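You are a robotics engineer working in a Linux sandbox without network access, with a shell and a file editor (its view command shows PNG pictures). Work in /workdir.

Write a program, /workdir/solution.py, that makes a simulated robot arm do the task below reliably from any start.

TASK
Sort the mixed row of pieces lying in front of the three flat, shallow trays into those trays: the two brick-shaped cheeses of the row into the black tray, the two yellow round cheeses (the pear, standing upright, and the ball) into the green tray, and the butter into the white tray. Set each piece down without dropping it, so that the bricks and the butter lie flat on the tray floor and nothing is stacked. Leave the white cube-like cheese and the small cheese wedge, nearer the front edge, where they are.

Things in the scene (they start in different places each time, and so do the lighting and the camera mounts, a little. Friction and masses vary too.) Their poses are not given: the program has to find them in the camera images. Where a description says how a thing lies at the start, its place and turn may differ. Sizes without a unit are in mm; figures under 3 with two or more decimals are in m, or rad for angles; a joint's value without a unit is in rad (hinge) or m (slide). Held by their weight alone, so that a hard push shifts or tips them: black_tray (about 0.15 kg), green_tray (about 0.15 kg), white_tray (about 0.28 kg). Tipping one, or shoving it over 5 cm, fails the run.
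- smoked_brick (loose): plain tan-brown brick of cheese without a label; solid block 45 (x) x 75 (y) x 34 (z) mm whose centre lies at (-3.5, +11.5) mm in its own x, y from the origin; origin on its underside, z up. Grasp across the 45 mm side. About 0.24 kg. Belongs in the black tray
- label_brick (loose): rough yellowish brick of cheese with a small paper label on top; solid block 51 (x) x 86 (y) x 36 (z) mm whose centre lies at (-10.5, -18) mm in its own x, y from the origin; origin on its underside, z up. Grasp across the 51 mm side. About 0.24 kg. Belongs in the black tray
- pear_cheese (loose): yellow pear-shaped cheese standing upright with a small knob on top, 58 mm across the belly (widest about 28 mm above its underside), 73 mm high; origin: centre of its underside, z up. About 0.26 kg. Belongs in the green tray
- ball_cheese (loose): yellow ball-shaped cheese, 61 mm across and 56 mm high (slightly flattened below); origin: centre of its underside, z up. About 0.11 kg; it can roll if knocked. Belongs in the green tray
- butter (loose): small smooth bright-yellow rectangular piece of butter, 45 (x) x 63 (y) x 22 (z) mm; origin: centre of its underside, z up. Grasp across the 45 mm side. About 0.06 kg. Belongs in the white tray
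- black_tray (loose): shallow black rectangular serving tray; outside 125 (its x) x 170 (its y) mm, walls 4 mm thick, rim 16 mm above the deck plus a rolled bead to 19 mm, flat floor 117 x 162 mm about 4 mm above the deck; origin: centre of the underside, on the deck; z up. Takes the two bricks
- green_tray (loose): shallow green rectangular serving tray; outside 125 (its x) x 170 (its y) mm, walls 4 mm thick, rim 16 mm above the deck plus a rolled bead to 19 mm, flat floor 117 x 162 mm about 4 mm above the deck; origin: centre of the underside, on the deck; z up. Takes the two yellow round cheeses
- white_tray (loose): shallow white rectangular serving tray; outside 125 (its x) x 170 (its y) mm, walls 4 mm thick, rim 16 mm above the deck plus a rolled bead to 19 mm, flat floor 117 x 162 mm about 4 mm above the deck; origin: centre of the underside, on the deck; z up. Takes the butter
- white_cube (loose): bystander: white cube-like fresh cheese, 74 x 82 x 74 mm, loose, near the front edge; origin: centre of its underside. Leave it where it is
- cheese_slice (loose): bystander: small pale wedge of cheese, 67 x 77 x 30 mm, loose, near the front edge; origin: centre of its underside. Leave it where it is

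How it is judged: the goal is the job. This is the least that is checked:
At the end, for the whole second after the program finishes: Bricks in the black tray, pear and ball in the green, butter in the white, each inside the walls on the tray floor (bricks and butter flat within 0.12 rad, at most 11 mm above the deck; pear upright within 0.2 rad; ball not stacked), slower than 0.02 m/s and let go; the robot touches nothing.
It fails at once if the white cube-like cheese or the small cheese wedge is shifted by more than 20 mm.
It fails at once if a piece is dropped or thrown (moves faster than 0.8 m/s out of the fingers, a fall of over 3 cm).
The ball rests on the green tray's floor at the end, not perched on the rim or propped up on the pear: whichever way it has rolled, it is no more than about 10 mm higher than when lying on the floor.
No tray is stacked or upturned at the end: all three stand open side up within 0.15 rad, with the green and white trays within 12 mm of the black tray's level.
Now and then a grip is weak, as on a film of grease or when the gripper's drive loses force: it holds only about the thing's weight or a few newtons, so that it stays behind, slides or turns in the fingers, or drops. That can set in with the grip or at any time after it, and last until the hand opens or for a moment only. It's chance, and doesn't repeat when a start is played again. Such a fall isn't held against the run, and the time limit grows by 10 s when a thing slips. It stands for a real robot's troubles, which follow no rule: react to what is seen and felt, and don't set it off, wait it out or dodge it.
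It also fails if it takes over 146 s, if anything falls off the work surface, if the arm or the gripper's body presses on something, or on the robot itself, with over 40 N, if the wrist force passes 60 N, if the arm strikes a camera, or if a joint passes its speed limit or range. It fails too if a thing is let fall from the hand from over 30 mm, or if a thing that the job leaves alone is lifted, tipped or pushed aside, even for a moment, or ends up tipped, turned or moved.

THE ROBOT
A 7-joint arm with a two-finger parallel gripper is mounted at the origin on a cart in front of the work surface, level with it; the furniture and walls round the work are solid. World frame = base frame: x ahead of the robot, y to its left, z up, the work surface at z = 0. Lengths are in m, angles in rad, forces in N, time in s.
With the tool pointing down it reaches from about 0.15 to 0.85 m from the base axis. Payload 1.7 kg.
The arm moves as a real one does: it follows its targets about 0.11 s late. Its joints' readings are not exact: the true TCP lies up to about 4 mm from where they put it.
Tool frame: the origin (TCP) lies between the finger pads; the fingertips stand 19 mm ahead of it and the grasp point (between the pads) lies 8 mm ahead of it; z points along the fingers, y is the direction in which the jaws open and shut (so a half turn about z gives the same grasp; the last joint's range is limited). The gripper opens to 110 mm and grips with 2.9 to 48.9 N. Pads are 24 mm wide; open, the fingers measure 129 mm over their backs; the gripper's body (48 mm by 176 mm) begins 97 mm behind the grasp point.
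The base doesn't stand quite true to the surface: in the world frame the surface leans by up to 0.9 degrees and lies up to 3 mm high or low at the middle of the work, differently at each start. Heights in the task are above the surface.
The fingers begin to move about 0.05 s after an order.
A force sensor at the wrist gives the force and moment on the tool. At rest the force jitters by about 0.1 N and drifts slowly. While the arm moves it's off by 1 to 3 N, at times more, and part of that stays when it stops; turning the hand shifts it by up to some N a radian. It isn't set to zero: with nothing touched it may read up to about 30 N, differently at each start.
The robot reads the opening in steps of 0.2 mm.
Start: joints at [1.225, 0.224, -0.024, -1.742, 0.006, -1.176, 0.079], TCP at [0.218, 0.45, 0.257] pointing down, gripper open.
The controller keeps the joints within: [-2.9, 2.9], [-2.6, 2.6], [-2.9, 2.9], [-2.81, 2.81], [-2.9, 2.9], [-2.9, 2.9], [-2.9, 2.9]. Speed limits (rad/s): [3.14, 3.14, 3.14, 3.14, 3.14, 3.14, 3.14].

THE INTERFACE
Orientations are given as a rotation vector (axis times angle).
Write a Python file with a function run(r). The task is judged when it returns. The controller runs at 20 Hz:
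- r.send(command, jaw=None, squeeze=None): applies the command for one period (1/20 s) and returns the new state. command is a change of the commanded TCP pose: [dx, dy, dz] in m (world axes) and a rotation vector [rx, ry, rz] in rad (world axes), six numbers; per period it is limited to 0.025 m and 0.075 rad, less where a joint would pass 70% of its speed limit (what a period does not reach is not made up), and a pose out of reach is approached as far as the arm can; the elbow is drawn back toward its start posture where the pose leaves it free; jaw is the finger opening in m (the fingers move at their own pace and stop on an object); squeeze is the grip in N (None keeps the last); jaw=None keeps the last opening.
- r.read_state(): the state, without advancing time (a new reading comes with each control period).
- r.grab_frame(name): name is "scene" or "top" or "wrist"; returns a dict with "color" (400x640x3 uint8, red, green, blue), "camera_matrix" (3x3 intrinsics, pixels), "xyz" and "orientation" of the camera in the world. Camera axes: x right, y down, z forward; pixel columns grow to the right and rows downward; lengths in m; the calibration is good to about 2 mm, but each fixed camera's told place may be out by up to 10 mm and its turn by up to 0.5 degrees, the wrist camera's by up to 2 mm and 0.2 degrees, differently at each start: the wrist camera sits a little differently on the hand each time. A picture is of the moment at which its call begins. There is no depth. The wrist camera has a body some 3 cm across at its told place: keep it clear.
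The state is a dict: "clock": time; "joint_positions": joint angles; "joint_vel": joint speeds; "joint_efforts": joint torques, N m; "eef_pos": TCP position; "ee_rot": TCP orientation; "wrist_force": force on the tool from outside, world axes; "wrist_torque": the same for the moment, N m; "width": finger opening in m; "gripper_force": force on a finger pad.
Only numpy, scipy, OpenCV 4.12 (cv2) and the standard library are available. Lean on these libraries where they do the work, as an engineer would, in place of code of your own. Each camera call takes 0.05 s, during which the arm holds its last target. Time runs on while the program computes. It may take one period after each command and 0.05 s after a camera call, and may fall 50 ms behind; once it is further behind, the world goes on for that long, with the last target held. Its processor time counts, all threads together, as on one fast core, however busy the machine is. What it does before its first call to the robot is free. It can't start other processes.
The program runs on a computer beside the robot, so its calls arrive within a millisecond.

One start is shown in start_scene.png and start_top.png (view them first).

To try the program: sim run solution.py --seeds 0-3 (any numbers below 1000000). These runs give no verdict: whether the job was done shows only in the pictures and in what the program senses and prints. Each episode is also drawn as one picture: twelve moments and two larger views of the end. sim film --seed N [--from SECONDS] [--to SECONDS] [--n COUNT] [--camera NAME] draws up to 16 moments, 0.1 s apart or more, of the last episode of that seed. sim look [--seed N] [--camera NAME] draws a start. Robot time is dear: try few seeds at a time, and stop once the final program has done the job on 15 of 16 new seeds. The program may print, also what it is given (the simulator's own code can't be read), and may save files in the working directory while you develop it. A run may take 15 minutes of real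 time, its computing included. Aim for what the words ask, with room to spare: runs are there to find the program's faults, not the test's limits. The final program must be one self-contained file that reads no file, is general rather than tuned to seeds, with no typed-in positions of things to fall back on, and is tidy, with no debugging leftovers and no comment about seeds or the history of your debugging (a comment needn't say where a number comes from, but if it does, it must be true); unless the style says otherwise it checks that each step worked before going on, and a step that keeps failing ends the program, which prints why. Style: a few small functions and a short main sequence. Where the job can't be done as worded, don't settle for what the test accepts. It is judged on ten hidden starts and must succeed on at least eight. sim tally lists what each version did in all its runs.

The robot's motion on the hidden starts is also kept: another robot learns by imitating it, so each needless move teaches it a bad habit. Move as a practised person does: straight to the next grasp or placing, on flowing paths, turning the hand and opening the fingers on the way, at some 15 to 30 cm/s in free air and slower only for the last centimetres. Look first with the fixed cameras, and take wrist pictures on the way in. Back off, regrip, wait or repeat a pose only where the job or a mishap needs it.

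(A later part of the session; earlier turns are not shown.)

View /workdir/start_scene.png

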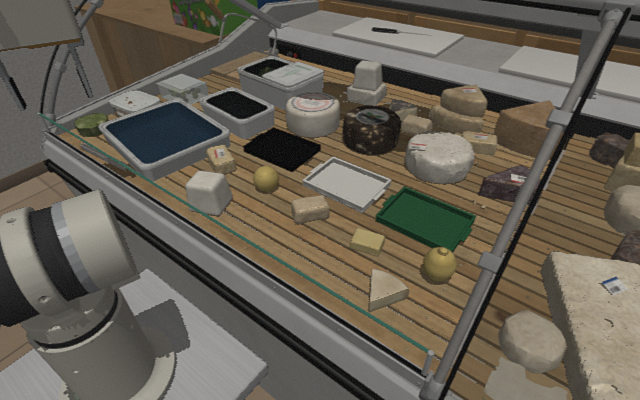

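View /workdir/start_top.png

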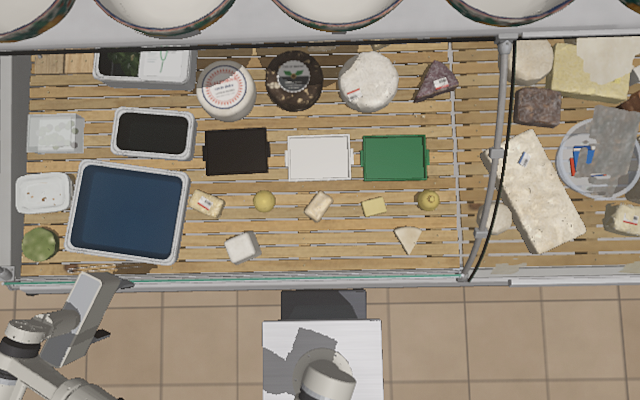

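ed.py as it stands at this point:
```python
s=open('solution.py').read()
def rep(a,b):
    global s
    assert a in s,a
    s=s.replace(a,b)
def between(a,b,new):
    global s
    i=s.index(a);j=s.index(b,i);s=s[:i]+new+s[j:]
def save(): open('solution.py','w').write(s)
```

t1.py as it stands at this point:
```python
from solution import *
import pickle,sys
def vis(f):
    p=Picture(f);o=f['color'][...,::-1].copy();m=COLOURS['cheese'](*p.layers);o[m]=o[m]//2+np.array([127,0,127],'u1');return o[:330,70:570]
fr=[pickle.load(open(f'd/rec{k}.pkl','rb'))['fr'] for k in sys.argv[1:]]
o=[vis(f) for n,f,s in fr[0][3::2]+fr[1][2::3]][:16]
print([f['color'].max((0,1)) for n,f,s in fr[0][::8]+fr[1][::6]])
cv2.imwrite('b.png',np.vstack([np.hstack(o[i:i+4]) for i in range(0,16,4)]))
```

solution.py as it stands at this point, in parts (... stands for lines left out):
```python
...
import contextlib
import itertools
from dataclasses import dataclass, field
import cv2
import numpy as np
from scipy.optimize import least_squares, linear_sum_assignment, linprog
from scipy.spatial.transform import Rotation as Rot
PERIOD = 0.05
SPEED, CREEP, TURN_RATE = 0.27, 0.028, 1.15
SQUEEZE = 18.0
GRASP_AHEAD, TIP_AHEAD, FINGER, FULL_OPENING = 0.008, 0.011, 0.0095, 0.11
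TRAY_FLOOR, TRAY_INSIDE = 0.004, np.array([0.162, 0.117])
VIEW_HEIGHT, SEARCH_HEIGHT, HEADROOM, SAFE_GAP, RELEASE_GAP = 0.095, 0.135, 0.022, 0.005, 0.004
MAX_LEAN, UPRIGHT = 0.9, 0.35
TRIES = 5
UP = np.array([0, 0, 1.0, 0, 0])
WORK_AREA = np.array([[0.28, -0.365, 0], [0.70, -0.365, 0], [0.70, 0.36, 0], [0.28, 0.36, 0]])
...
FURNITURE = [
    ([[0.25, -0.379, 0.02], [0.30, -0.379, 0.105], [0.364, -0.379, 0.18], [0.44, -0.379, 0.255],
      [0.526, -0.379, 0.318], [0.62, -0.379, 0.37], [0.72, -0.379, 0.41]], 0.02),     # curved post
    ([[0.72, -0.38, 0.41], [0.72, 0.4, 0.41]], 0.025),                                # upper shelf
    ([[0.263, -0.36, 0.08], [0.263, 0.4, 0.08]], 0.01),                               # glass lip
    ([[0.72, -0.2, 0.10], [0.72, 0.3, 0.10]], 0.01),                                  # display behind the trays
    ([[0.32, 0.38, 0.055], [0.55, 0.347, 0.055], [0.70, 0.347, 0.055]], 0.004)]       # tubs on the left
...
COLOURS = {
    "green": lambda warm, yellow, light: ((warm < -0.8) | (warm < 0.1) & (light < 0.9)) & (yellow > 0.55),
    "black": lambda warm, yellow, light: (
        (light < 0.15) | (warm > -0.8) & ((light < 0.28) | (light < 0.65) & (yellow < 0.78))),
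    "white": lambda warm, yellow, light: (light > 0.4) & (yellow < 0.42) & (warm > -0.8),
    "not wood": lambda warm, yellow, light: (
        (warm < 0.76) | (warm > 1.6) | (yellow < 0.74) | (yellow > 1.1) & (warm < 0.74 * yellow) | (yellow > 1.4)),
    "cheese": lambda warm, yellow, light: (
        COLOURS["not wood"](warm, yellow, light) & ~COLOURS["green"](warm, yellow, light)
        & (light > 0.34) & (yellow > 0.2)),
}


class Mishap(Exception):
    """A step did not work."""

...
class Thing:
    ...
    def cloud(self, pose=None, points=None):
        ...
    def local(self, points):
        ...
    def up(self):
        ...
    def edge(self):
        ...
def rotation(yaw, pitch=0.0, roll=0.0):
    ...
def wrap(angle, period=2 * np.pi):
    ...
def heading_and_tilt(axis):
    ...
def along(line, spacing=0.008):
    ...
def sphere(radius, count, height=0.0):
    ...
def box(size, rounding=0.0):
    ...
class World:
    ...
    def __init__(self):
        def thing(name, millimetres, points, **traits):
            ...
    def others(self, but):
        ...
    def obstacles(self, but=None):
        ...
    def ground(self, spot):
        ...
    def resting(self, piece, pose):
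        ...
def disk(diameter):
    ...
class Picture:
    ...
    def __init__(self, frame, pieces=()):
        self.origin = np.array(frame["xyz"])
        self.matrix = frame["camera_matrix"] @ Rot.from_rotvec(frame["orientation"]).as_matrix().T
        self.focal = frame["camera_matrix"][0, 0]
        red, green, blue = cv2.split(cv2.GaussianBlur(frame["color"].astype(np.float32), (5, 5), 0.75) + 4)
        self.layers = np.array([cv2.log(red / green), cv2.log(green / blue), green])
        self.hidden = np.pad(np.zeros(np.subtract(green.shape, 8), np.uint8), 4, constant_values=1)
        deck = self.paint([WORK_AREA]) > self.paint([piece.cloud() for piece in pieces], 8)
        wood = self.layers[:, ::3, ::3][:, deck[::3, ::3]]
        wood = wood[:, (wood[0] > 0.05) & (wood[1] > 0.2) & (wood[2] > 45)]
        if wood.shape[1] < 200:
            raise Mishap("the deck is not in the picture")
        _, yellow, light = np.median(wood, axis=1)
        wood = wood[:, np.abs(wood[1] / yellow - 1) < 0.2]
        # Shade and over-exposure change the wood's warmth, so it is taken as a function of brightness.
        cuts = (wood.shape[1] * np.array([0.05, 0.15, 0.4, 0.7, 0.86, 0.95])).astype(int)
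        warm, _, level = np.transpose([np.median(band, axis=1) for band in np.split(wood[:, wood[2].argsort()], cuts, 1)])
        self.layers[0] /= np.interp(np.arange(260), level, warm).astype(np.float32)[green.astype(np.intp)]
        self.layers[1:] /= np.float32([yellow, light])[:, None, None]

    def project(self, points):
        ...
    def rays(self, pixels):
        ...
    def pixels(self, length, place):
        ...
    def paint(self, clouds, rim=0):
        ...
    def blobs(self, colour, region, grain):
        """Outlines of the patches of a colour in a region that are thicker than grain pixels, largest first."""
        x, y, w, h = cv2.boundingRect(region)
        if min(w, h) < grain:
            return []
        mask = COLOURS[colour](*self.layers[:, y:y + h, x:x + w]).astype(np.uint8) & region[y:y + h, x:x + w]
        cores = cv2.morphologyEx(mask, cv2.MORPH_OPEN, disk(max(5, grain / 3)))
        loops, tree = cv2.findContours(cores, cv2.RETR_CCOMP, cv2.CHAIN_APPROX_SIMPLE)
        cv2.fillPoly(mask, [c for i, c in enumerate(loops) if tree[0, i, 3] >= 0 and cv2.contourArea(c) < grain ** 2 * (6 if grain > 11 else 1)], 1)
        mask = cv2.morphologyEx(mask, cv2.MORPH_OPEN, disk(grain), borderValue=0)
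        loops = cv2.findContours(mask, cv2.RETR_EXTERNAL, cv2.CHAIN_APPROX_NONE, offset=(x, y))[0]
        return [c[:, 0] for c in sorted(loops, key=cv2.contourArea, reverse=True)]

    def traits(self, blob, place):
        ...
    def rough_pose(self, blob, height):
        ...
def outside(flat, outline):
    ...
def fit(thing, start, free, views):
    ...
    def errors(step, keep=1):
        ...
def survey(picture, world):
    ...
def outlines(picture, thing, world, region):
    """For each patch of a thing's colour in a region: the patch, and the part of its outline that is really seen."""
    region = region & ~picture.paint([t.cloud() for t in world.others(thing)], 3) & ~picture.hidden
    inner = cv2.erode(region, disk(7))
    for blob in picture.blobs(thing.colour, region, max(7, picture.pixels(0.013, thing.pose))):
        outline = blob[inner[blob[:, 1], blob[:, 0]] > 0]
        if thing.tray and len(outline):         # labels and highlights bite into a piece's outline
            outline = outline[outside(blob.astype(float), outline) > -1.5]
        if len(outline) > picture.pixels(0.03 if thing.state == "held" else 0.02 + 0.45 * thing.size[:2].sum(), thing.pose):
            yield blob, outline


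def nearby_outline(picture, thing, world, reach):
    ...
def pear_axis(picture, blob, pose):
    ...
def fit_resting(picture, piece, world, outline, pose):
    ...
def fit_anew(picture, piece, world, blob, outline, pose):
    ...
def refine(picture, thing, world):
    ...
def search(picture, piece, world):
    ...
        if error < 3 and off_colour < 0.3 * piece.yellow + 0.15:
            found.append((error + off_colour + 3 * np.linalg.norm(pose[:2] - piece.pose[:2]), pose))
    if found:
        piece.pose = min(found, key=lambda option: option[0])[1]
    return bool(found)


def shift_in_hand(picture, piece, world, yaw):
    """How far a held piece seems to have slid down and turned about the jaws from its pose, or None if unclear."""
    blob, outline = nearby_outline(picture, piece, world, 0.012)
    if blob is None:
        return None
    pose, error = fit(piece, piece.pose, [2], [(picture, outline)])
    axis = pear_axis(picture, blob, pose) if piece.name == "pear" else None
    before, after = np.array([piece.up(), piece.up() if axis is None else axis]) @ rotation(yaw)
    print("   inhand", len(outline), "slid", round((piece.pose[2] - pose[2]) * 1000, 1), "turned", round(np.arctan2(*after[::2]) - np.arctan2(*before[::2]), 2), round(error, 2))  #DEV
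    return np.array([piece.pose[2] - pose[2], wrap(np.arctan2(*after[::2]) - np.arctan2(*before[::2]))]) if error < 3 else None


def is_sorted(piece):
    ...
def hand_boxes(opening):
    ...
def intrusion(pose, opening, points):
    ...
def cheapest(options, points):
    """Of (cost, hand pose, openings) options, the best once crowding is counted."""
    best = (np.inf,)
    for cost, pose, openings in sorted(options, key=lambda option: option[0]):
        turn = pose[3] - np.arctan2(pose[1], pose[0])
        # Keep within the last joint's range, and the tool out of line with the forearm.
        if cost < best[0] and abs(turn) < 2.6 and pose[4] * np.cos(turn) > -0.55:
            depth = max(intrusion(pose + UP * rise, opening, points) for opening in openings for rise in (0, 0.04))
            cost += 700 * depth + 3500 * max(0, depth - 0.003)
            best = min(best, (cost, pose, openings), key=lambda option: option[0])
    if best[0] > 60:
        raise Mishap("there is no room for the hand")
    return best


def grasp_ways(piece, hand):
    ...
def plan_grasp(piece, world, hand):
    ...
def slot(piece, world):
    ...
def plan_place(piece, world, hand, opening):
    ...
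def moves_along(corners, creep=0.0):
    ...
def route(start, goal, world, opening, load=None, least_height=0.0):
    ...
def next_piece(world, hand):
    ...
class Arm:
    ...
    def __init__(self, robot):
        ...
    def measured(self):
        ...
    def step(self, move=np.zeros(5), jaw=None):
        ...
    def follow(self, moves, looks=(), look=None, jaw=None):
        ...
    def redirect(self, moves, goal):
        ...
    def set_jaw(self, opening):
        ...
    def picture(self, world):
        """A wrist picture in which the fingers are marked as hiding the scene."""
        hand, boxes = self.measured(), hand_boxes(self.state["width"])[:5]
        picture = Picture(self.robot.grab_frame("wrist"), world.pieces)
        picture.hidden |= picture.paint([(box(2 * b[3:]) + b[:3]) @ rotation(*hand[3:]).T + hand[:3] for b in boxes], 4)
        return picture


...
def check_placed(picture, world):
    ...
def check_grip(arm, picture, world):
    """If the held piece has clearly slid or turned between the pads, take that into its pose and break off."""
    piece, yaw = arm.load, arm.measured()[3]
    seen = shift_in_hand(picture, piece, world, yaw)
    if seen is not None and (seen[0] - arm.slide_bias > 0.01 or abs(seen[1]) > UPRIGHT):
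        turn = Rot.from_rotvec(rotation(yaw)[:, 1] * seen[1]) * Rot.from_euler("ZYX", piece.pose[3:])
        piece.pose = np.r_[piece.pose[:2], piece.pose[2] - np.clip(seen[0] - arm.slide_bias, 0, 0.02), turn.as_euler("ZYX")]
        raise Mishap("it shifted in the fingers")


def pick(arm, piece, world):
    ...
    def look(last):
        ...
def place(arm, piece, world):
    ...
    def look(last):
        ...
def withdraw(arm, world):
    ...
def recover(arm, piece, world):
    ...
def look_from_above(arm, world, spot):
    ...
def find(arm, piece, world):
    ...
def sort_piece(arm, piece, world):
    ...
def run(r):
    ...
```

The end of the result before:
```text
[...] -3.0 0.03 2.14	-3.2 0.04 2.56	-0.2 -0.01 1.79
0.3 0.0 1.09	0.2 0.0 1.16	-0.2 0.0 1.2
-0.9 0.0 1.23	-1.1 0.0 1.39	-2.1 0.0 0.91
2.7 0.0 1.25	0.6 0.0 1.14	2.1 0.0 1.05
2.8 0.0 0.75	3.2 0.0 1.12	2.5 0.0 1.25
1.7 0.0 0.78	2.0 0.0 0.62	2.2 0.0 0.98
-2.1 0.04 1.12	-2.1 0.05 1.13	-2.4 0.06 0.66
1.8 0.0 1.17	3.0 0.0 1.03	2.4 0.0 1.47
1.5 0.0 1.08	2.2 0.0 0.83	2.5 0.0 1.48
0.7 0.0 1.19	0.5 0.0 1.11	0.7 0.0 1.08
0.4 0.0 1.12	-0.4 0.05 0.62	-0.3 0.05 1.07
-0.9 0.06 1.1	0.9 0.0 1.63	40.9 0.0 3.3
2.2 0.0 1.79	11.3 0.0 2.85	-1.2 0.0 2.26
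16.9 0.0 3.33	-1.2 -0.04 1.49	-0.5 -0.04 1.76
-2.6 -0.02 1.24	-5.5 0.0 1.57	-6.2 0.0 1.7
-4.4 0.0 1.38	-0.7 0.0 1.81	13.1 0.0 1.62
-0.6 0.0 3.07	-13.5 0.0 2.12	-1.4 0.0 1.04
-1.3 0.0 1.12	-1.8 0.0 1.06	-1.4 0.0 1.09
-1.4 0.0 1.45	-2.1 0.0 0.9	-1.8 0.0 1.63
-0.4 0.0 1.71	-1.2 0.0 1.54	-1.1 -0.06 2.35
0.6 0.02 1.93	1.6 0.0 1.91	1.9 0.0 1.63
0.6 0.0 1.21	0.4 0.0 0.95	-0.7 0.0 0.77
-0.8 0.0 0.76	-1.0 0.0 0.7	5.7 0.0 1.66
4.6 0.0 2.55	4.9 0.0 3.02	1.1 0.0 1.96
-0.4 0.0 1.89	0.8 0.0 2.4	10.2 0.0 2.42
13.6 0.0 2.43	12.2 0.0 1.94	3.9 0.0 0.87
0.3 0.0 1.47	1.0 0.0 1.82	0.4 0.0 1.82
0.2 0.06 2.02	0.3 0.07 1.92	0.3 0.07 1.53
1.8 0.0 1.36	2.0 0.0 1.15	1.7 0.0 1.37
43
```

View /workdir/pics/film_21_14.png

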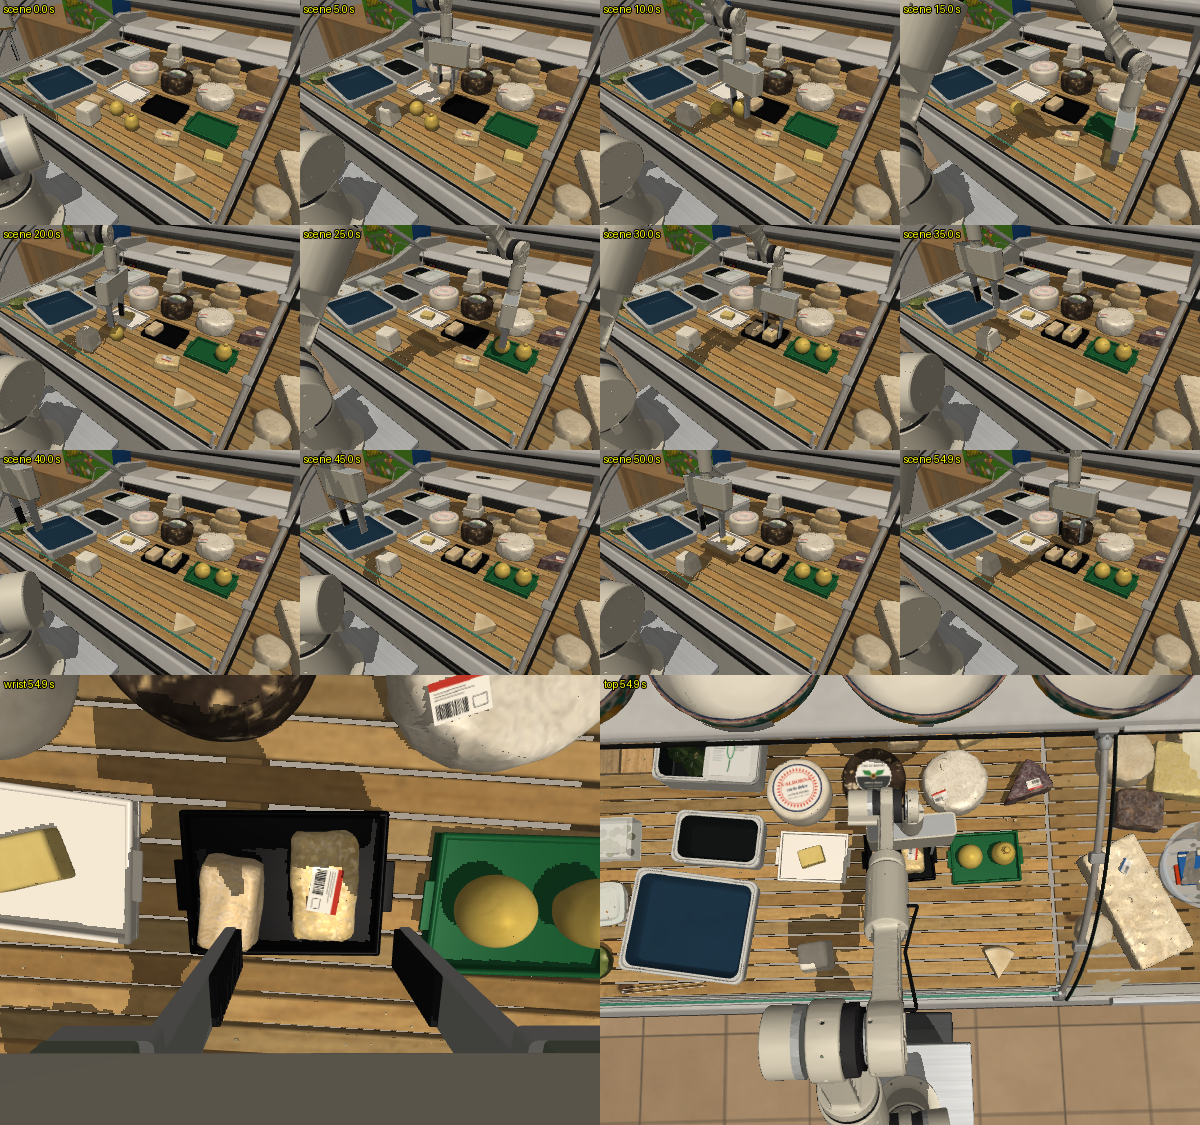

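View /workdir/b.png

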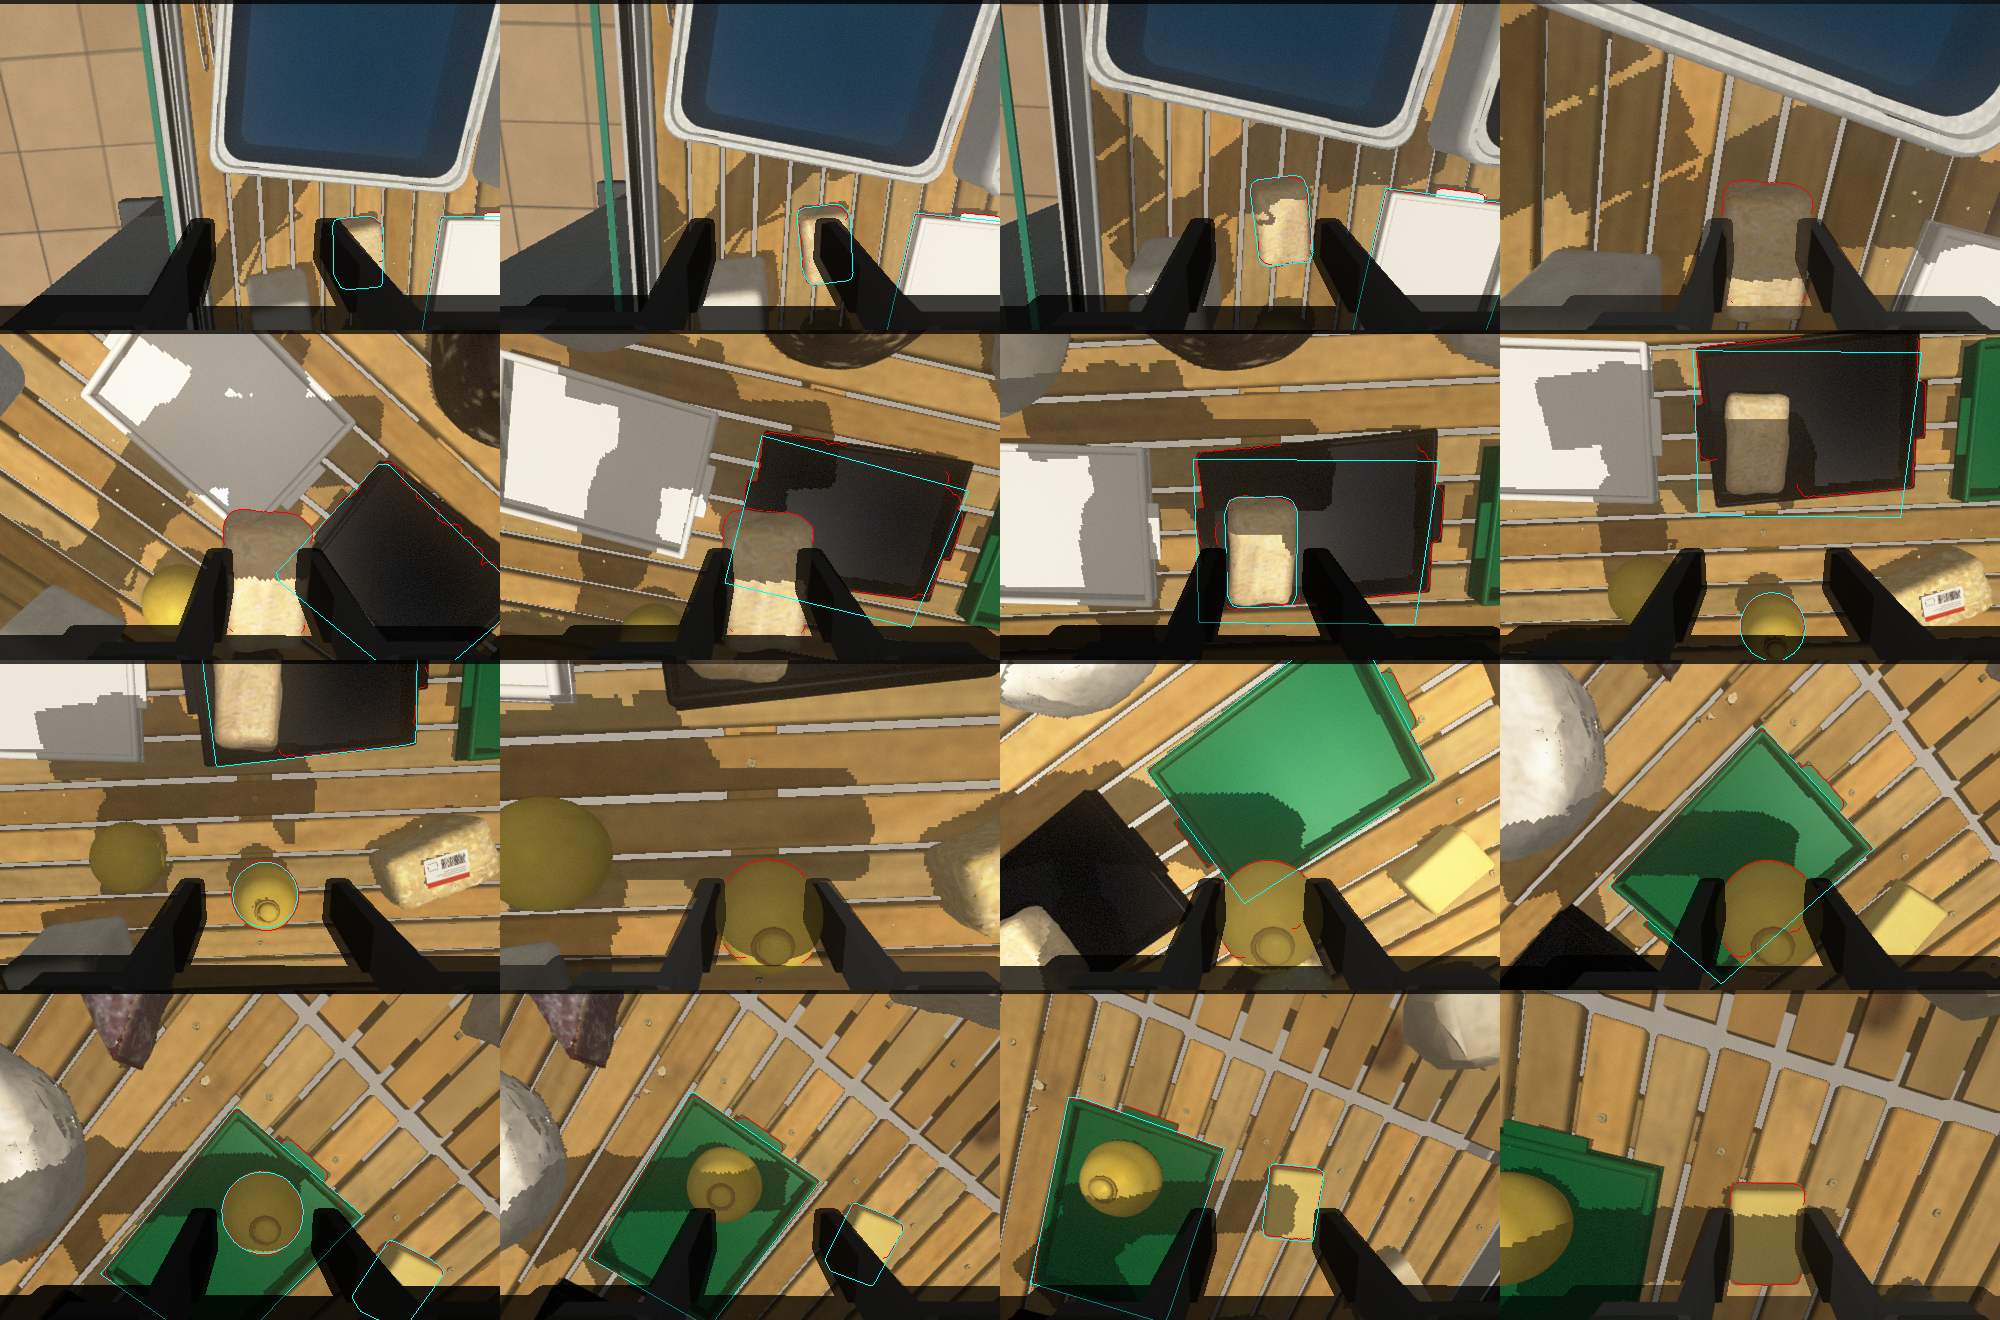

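```bash
cd /workdir; cat > snap.py <<'E'
import pickle,sys,io,contextlib,numpy as np,solution as S,os
for k in sys.argv[1:]:
    rec=pickle.load(open(f'd/rec{k}.pkl','rb'));st=iter(rec['st']);fr=iter(rec['fr']);out=[];cur={}
    class P:
        def read_state(s): return rec['s0']
        def send(s,*a,**k): return next(st)[2]
        def grab_frame(s,n): cur['f']=next(fr);return cur['f'][1]
    old={n:getattr(S,n) for n in('refine','search','shift_in_hand')}
    def wrapf(n):
        def f(p,t,w,*a):
            out.append((n,cur['f'],t.name,{u.name:(u.pose.copy(),u.state,u.seen_close,u.mishaps) for u in w.trays+w.cheeses},a));return old[n](p,t,w,*a)
        return f
    for n in old: setattr(S,n,wrapf(n))
    try:
        with contextlib.redirect_stdout(io.StringIO()): S.run(P())
    except StopIteration: print('diverged')
    for n in old: setattr(S,n,old[n])
    pickle.dump(out,open(f'd/snap{k}.pkl','wb'));print(k,len(out))
E
python3 snap.py 90905 31635 12335 76510 21173 43245
cat > ut.py <<'E'
import pickle,sys,glob,numpy as np,cv2,solution as S,time
cv2.setNumThreads(1)
def load(c):
    n,(cam,f,s),name,snap,a=c;w=S.World();T={t.name:t for t in w.trays+w.cheeses}
    for k,t in T.items(): t.pose,t.state,t.seen_close,t.mishaps=snap[k][0].copy(),*snap[k][1:]
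    if cam=='top': p=S.Picture(f)
    else:
        arm=S.Arm.__new__(S.Arm);arm.state=s;arm.robot=type('R',(),{'grab_frame':lambda s,n:f})();p=arm.picture(w)
    return p,T[name],w,f
res=[]
for k in sorted(glob.glob('d/snap*.pkl')):
    for c in pickle.load(open(k,'rb')):
        if not eval(sys.argv[1]): continue
        p,t,w,f=load(c);im=f['color'][...,::-1].copy();m=S.COLOURS[t.colour](*p.layers);im[m]=im[m]*.7+np.array([76,0,0]);t0=time.process_time()
        b,o=S.nearby_outline(p,t,w,.025 if t.state!='held' else .012)
        if b is None: continue
        pose,e=S.fit(t,t.pose,[2] if t.state=='held' else [0,1,3] if t.tray else [0,1,2,3],[(p,o)]);dt=time.process_time()-t0
        cv2.polylines(im,[cv2.convexHull((p.project(t.cloud(pose))*16).astype('i'))],True,(255,255,0),shift=4);im[o[:,1],o[:,0]]=(0,0,255)
        ctr=np.clip(p.project(t.pose[None,:3])[0],[150,120],[490,250]);im=cv2.getRectSubPix(im,(320,260),tuple(ctr))
        cv2.putText(im,'%s %.1f dz%.0f n%d'%(k[6:11],e,1000*(pose[2]-t.pose[2]),len(o)),(3,14),0,.5,(0,255,255));res.append((e+(abs(pose[2]-t.pose[2])*200 if t.state=='held' else 0),im,dt))
print(len(res),np.percentile([r[0] for r in res],[50,75,90,97]).round(2),np.mean([r[2] for r in res]))
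o=[r[1] for r in sorted(res,key=lambda r:-r[0])[:24]];o+=[o[0]*0]*(-len(o)%6);cv2.imwrite(sys.argv[2],np.vstack([np.hstack(o[i:i+6]) for i in range(0,len(o),6)]))
E
cp solution.py old1.py
python3 - <<'E'
from ed import *
between("        cores = cv2.morphologyEx","        mask = cv2.morphologyEx(mask, cv2.MORPH_OPEN, disk(grain)",'''        if colour == "cheese":      # drop the thin gaps between the slats, then bridge labels and highlights
            mask = cv2.morphologyEx(mask, cv2.MORPH_OPEN, disk(grain / 2), borderValue=0)
            bridge = 2 * int(1.3 * grain) + 1
            mask = cv2.morphologyEx(np.pad(mask, bridge), cv2.MORPH_CLOSE, np.ones((bridge, bridge), np.uint8))
            mask = mask[bridge:-bridge, bridge:-bridge] & region[y:y + h, x:x + w]
        else:
            mask = cv2.medianBlur(mask, 3)
''')
rep('''        _, yellow, light = np.median(wood, axis=1)
''','''        yellow, light = np.median(wood[1]), np.percentile(wood[2], 75)
''')
rep("for rise in (0, 0.04))","for rise in (0, 0.045, 0.09))")
save()
E
python3 ut.py "'tray' in c[2]" a.png; python3 ut.py "'tray' not in c[2] and c[1][0]=='wrist'" b.png
```

View /workdir/a.png

View /workdir/b.png

```text
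90905 60
31635 60
12335 65
76510 61
21173 80
43245 65
158 [1.2  1.41 1.69 3.09] 0.00890265041139239
203 [1.31 1.93 3.09 3.54] 0.007422508709359587
```

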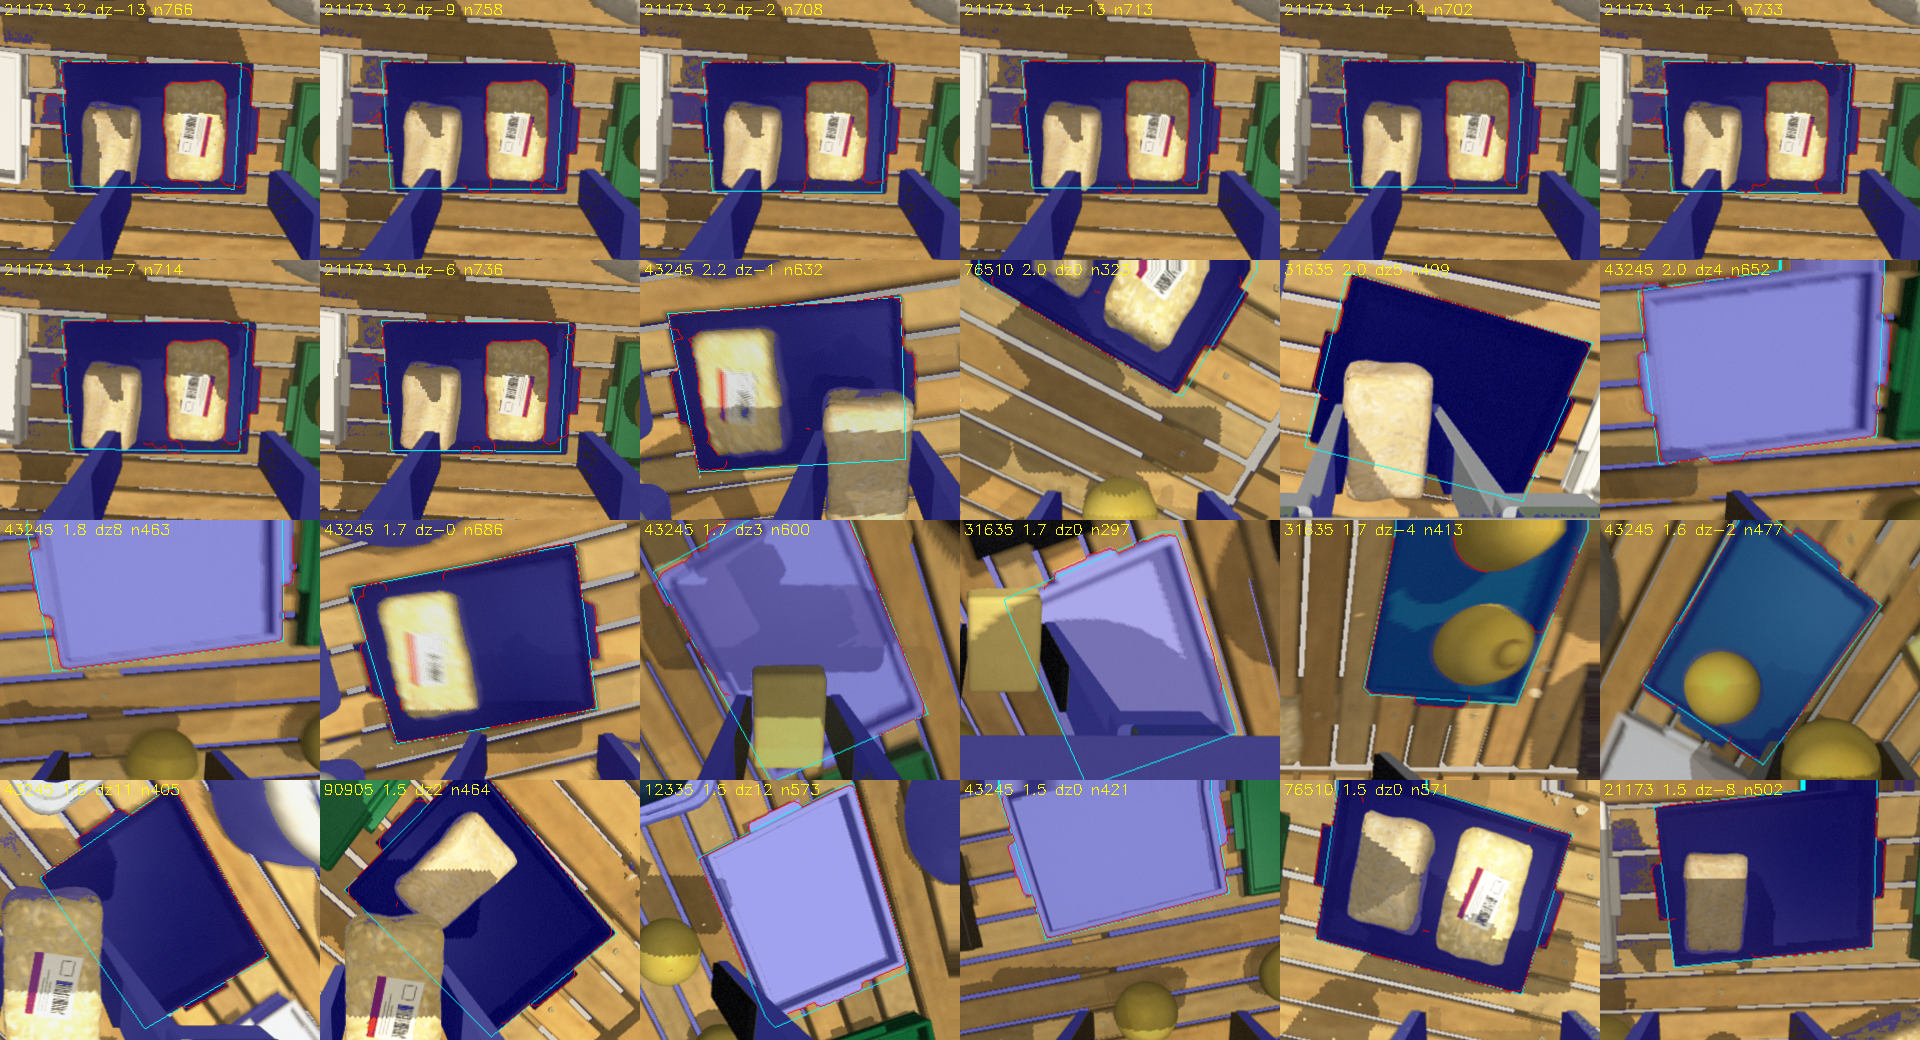

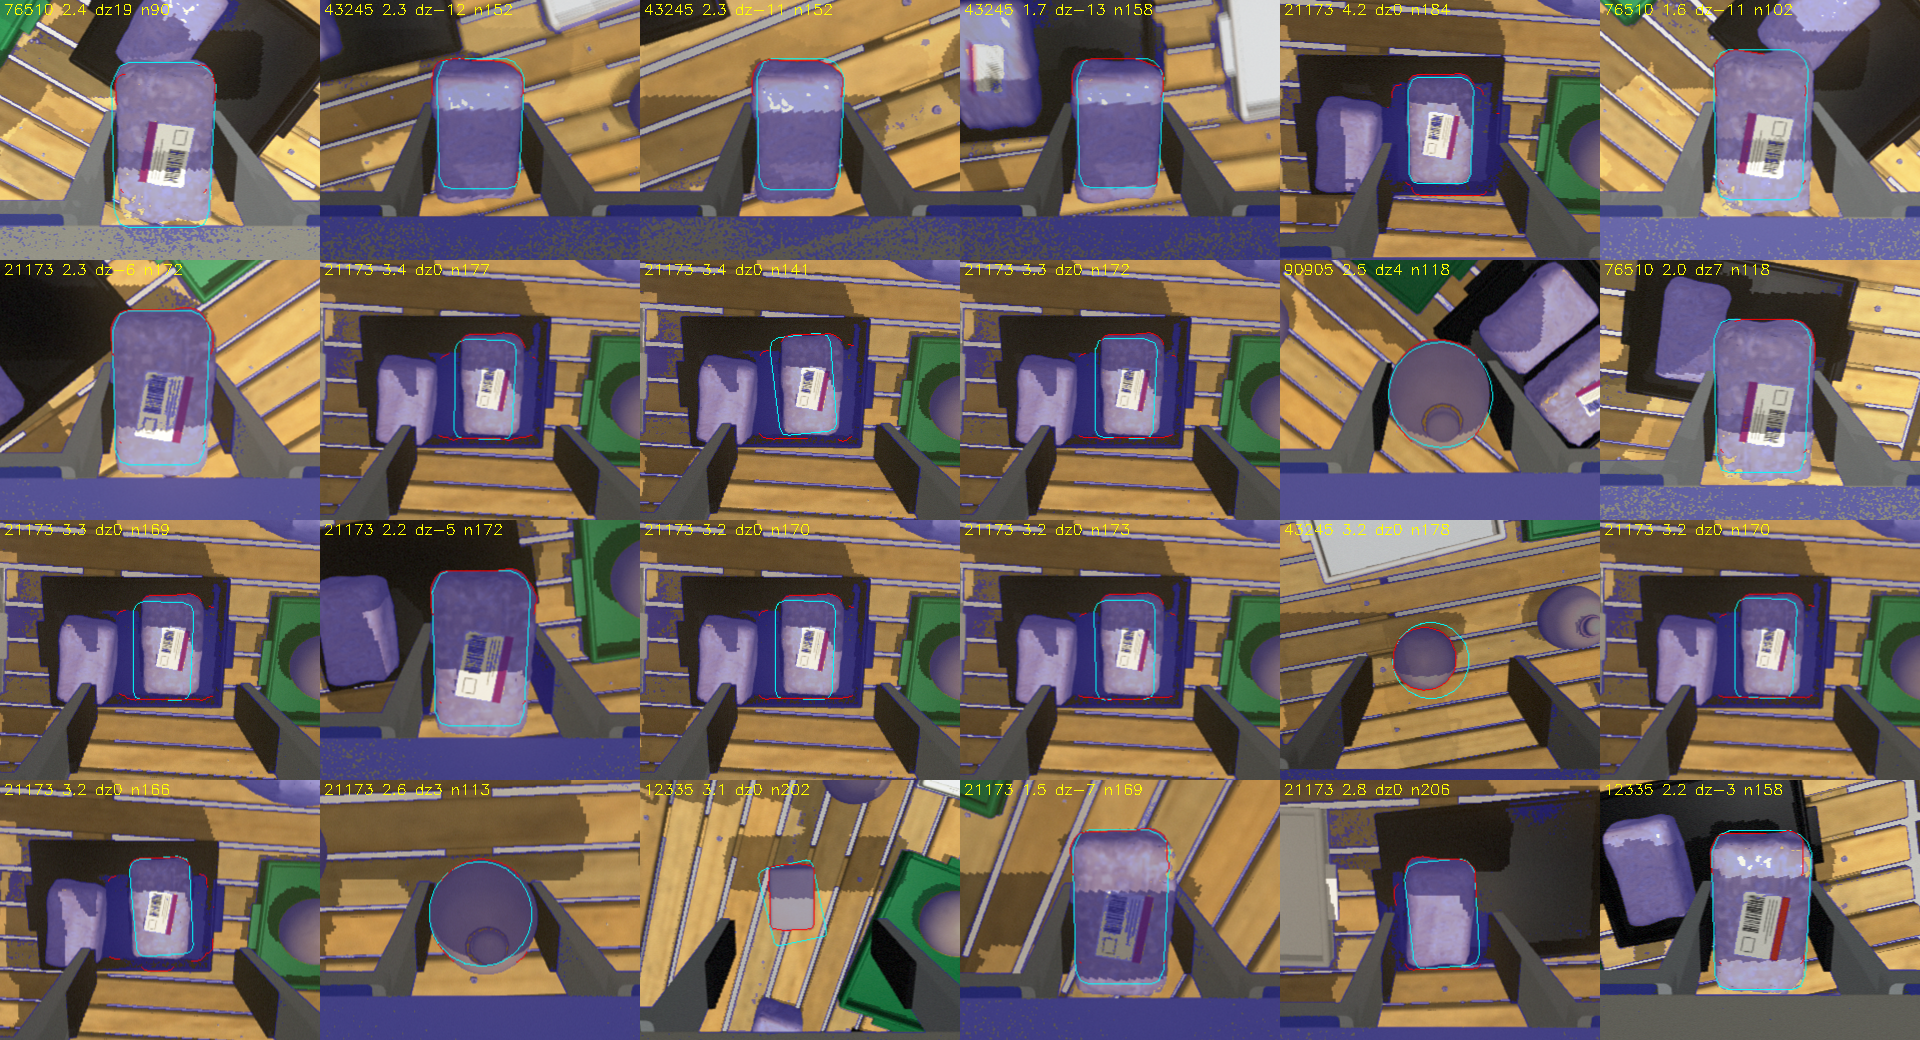

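```bash
cd /workdir; python3 - <<'E'
from ed import *
rep("& (light > 0.34) & (yellow > 0.2)),","& ((light > 0.28) & (yellow > 0.45) | (light > 0.65) & (yellow > 0.2))),")
rep('''        if thing.tray and len(outline):         # labels and highlights bite into a piece's outline
            outline = outline[outside(blob.astype(float), outline) > -1.5]
''','''        if len(outline):        # labels, highlights and a tray's contents bite into an outline
            outline = outline[outside(blob.astype(float), outline) > (-1.5 if thing.tray else -14)]
''')
rep('hand_boxes(self.state["width"])[:5]','hand_boxes(self.state["width"])[:4]')
rep("for b in boxes], 4)\n","for b in boxes], 4)\n        picture.hidden[BODY_ROW:] = 1\n")
rep("TRIES = 5\n","BODY_ROW = 332              # below this row the wrist camera sees only the gripper's body\nTRIES = 5\n")
save()
E
cat > zs.py <<'E'
import sys;sys.argv=['','False','x'];exec(open('ut.py').read().split('res=[]')[0])
for k in sorted(glob.glob('d/snap*.pkl')):
    out={}
    for c in pickle.load(open(k,'rb')):
        if c[0]!='refine' or c[3][c[2]][1]!='lying': continue
        p,t,w,f=load(c);b,o=S.nearby_outline(p,t,w,.025)
        if b is None: continue
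        free=[0,1,2] if t.is_round else [0,1,2,3];t.pose[2]=-t.points[:,2].min()
        pose,e=S.fit(t,t.pose,free,[(p,o)]);r=S.outside(p.project(t.cloud(pose)),o);o2=o[abs(r)<2.5][::4]
        J=np.array([(S.outside(p.project(t.cloud(pose+np.eye(6)[i]*1e-4)),o2)-S.outside(p.project(t.cloud(pose)),o2))/.1 for i in free]).T
        sg=np.sqrt(np.linalg.inv(J.T@J+1e-6*np.eye(len(free)))[2,2])
        out.setdefault('%s y%.2f'%(t.name,round(pose[1]*10)/10),[]).append('%.0f(%.1f)'%(1000*(pose[2]+t.points[:,2].min()),sg))
    print(k)
    for n,v in sorted(out.items(),key=lambda a:'tray' in a[0]): print('  ',n,' '.join(v))
E
python3 zs.py; python3 ut.py "'tray' not in c[2] and c[1][0]=='wrist'" b.png
```

View /workdir/b.png

```text
d/snap12335.pkl
   ball y0.30 5(2.0) 4(2.0) 3(1.1)
   butter y0.00 4(1.9) 3(1.2) 0(1.1)
   pear y0.10 7(1.4) 9(1.0)
   smoked brick y-0.10 5(1.0)
   label brick y-0.30 5(1.4) 4(0.6)
   white tray y0.20 2(0.5) 3(0.4) 15(0.3) 14(0.3) 10(0.4) 4(0.4) 12(0.3) 19(0.3)
   green tray y0.00 6(29.9) 0(97.3) 5(0.6) 5(0.3) 4(0.5) 4(0.9) 4(0.7) 6(0.7) 5(0.4)
   black tray y-0.20 3(0.9) 6(0.3) 8(0.3) 6(0.3) 6(0.3) 6(0.3) 6(0.3) 7(0.4)
d/snap21173.pkl
   smoked brick y0.30 2(28.2) -1(2.0) -0(1.1)
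   pear y0.00 7(1.2) 7(1.0)
   butter y-0.30 6(2.8) 3(3.2) -2(1.2)
   ball y0.20 -0(0.6) -0(0.9) -1(0.8)
   label brick y-0.10 -0(0.6)
   white tray y0.20 -3(0.9) -2(0.9) -1(0.7) 2(0.5) 2(0.3) 2(0.3) 2(0.5)
   black tray y0.00 1(0.6) 1(0.4) 2(0.3) 1(0.3) 2(111.3) 1(0.3) 2(0.4) 3(0.5) 2(0.6) 3(0.5) 2(0.5) 4(0.6) 3(0.5) 2(0.6) 3(0.6)
   green tray y-0.20 4(0.2) 4(0.3) 3(0.9) 4(0.3) 6(0.6) 4(0.5) 4(0.3) 4(0.3) 4(0.2) 4(0.4)
d/snap31635.pkl
   smoked brick y0.30 -6(4.7) 12(1.5) 8(0.9)
   butter y0.10 -3(1.4) -0(1.0)
   ball y0.00 -10(4.4) 3(4.5) -4(1.1)
   pear y-0.10 13(1.0) 9(2.0) 4(1.1)
   label brick y-0.30 -6(2.3) -5(0.7)
   black tray y0.20 -2(0.9) 1(1.0) -3(0.8) -2(0.5) 2(0.5) -2(0.4) -4(0.3) -7(0.4) -4(0.3) -4(0.3)
   white tray y0.00 0(35.2) -0(0.4) -0(0.4) 1(0.2) 1(0.2)
   green tray y-0.20 11(14.5) 2(35.4) 1(0.7) 1(0.3) -1(0.4) -1(0.2) -1(0.2) 1(0.3) 0(0.3) -3(0.4)
d/snap43245.pkl
   label brick y0.30 2(1.5) 3(2.6) 3(0.7)
   smoked brick y0.10 -3(0.8)
   ball y0.00 -2(0.9) -6(1.0)
   pear y-0.10 0(5.6) 2(0.9)
   butter y-0.30 -3(1.0) -3(1.3) -6(1.2)
   black tray y0.20 -10(0.7) -12(0.7) -4(0.6) -0(0.5) 2(0.4) 3(0.3) -2(0.2) -2(0.3) -5(0.3) 0(0.3)
   white tray y0.00 1(0.3) 7(0.3) 10(0.5) 0(0.6) 1(0.4) 3(0.3) 4(0.2)
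   green tray y-0.20 -3(0.3) -1(0.3) -0(0.3) -1(0.3) -0(0.3) -4(0.3) -1(0.4) -4(0.7) -3(0.2) -4(0.5)
d/snap76510.pkl
   pear y0.30 17(1.6) 13(1.9) 13(1.0)
   smoked brick y0.20 -1(0.6) -1(0.8) -1(0.9)
   label brick y-0.10 -4(2.3) 1(0.6)
   ball y-0.30 -2(2.1) 1(0.8)
   butter y0.00 -3(1.0) 2(1.2) 1(1.0)
   white tray y0.20 2(0.9) 1(0.5) 0(0.3) 3(0.5) 4(0.5) 4(0.5) 1(0.2) 3(0.3)
   green tray y0.00 2(63.1) 2(0.5) 2(0.3) 2(0.3) 2(0.2) -0(0.4)
   black tray y-0.20 -2(0.2) -0(0.3) -0(0.4) -1(0.3) -3(0.6) -1(0.3) -1(0.3) -1(0.3) -1(0.3) 0(976.6)
d/snap90905.pkl
   smoked brick y0.30 2(1.5) 0(2.3) 4(0.9)
   label brick y-0.10 -17(3.5) 2(0.7)
   pear y-0.30 5(1.6) 8(0.9)
   ball y0.00 -1(1.4) -5(2.2) 8(1.1)
   butter y0.10 -1(0.9) -4(1.0) 1(1.0)
   white tray y0.20 9(0.9) -3(0.5) -2(0.4) 2(0.5) -1(0.4) -0(0.2) -1(0.3) 1(0.3)
   black tray y-0.20 -1(0.3) -1(0.3) -1(0.3) -2(0.3) -5(0.7) -1(0.3) -1(0.3) -1(0.3) -1(0.3) -1(0.4)
   green tray y0.00 1(0.3) 1(0.3) 1(0.3) 0(0.3) -0(0.3) 1(0.3) -0(0.5)
206 [1.29 1.86 3.   4.31] 0.011620929043689278
```

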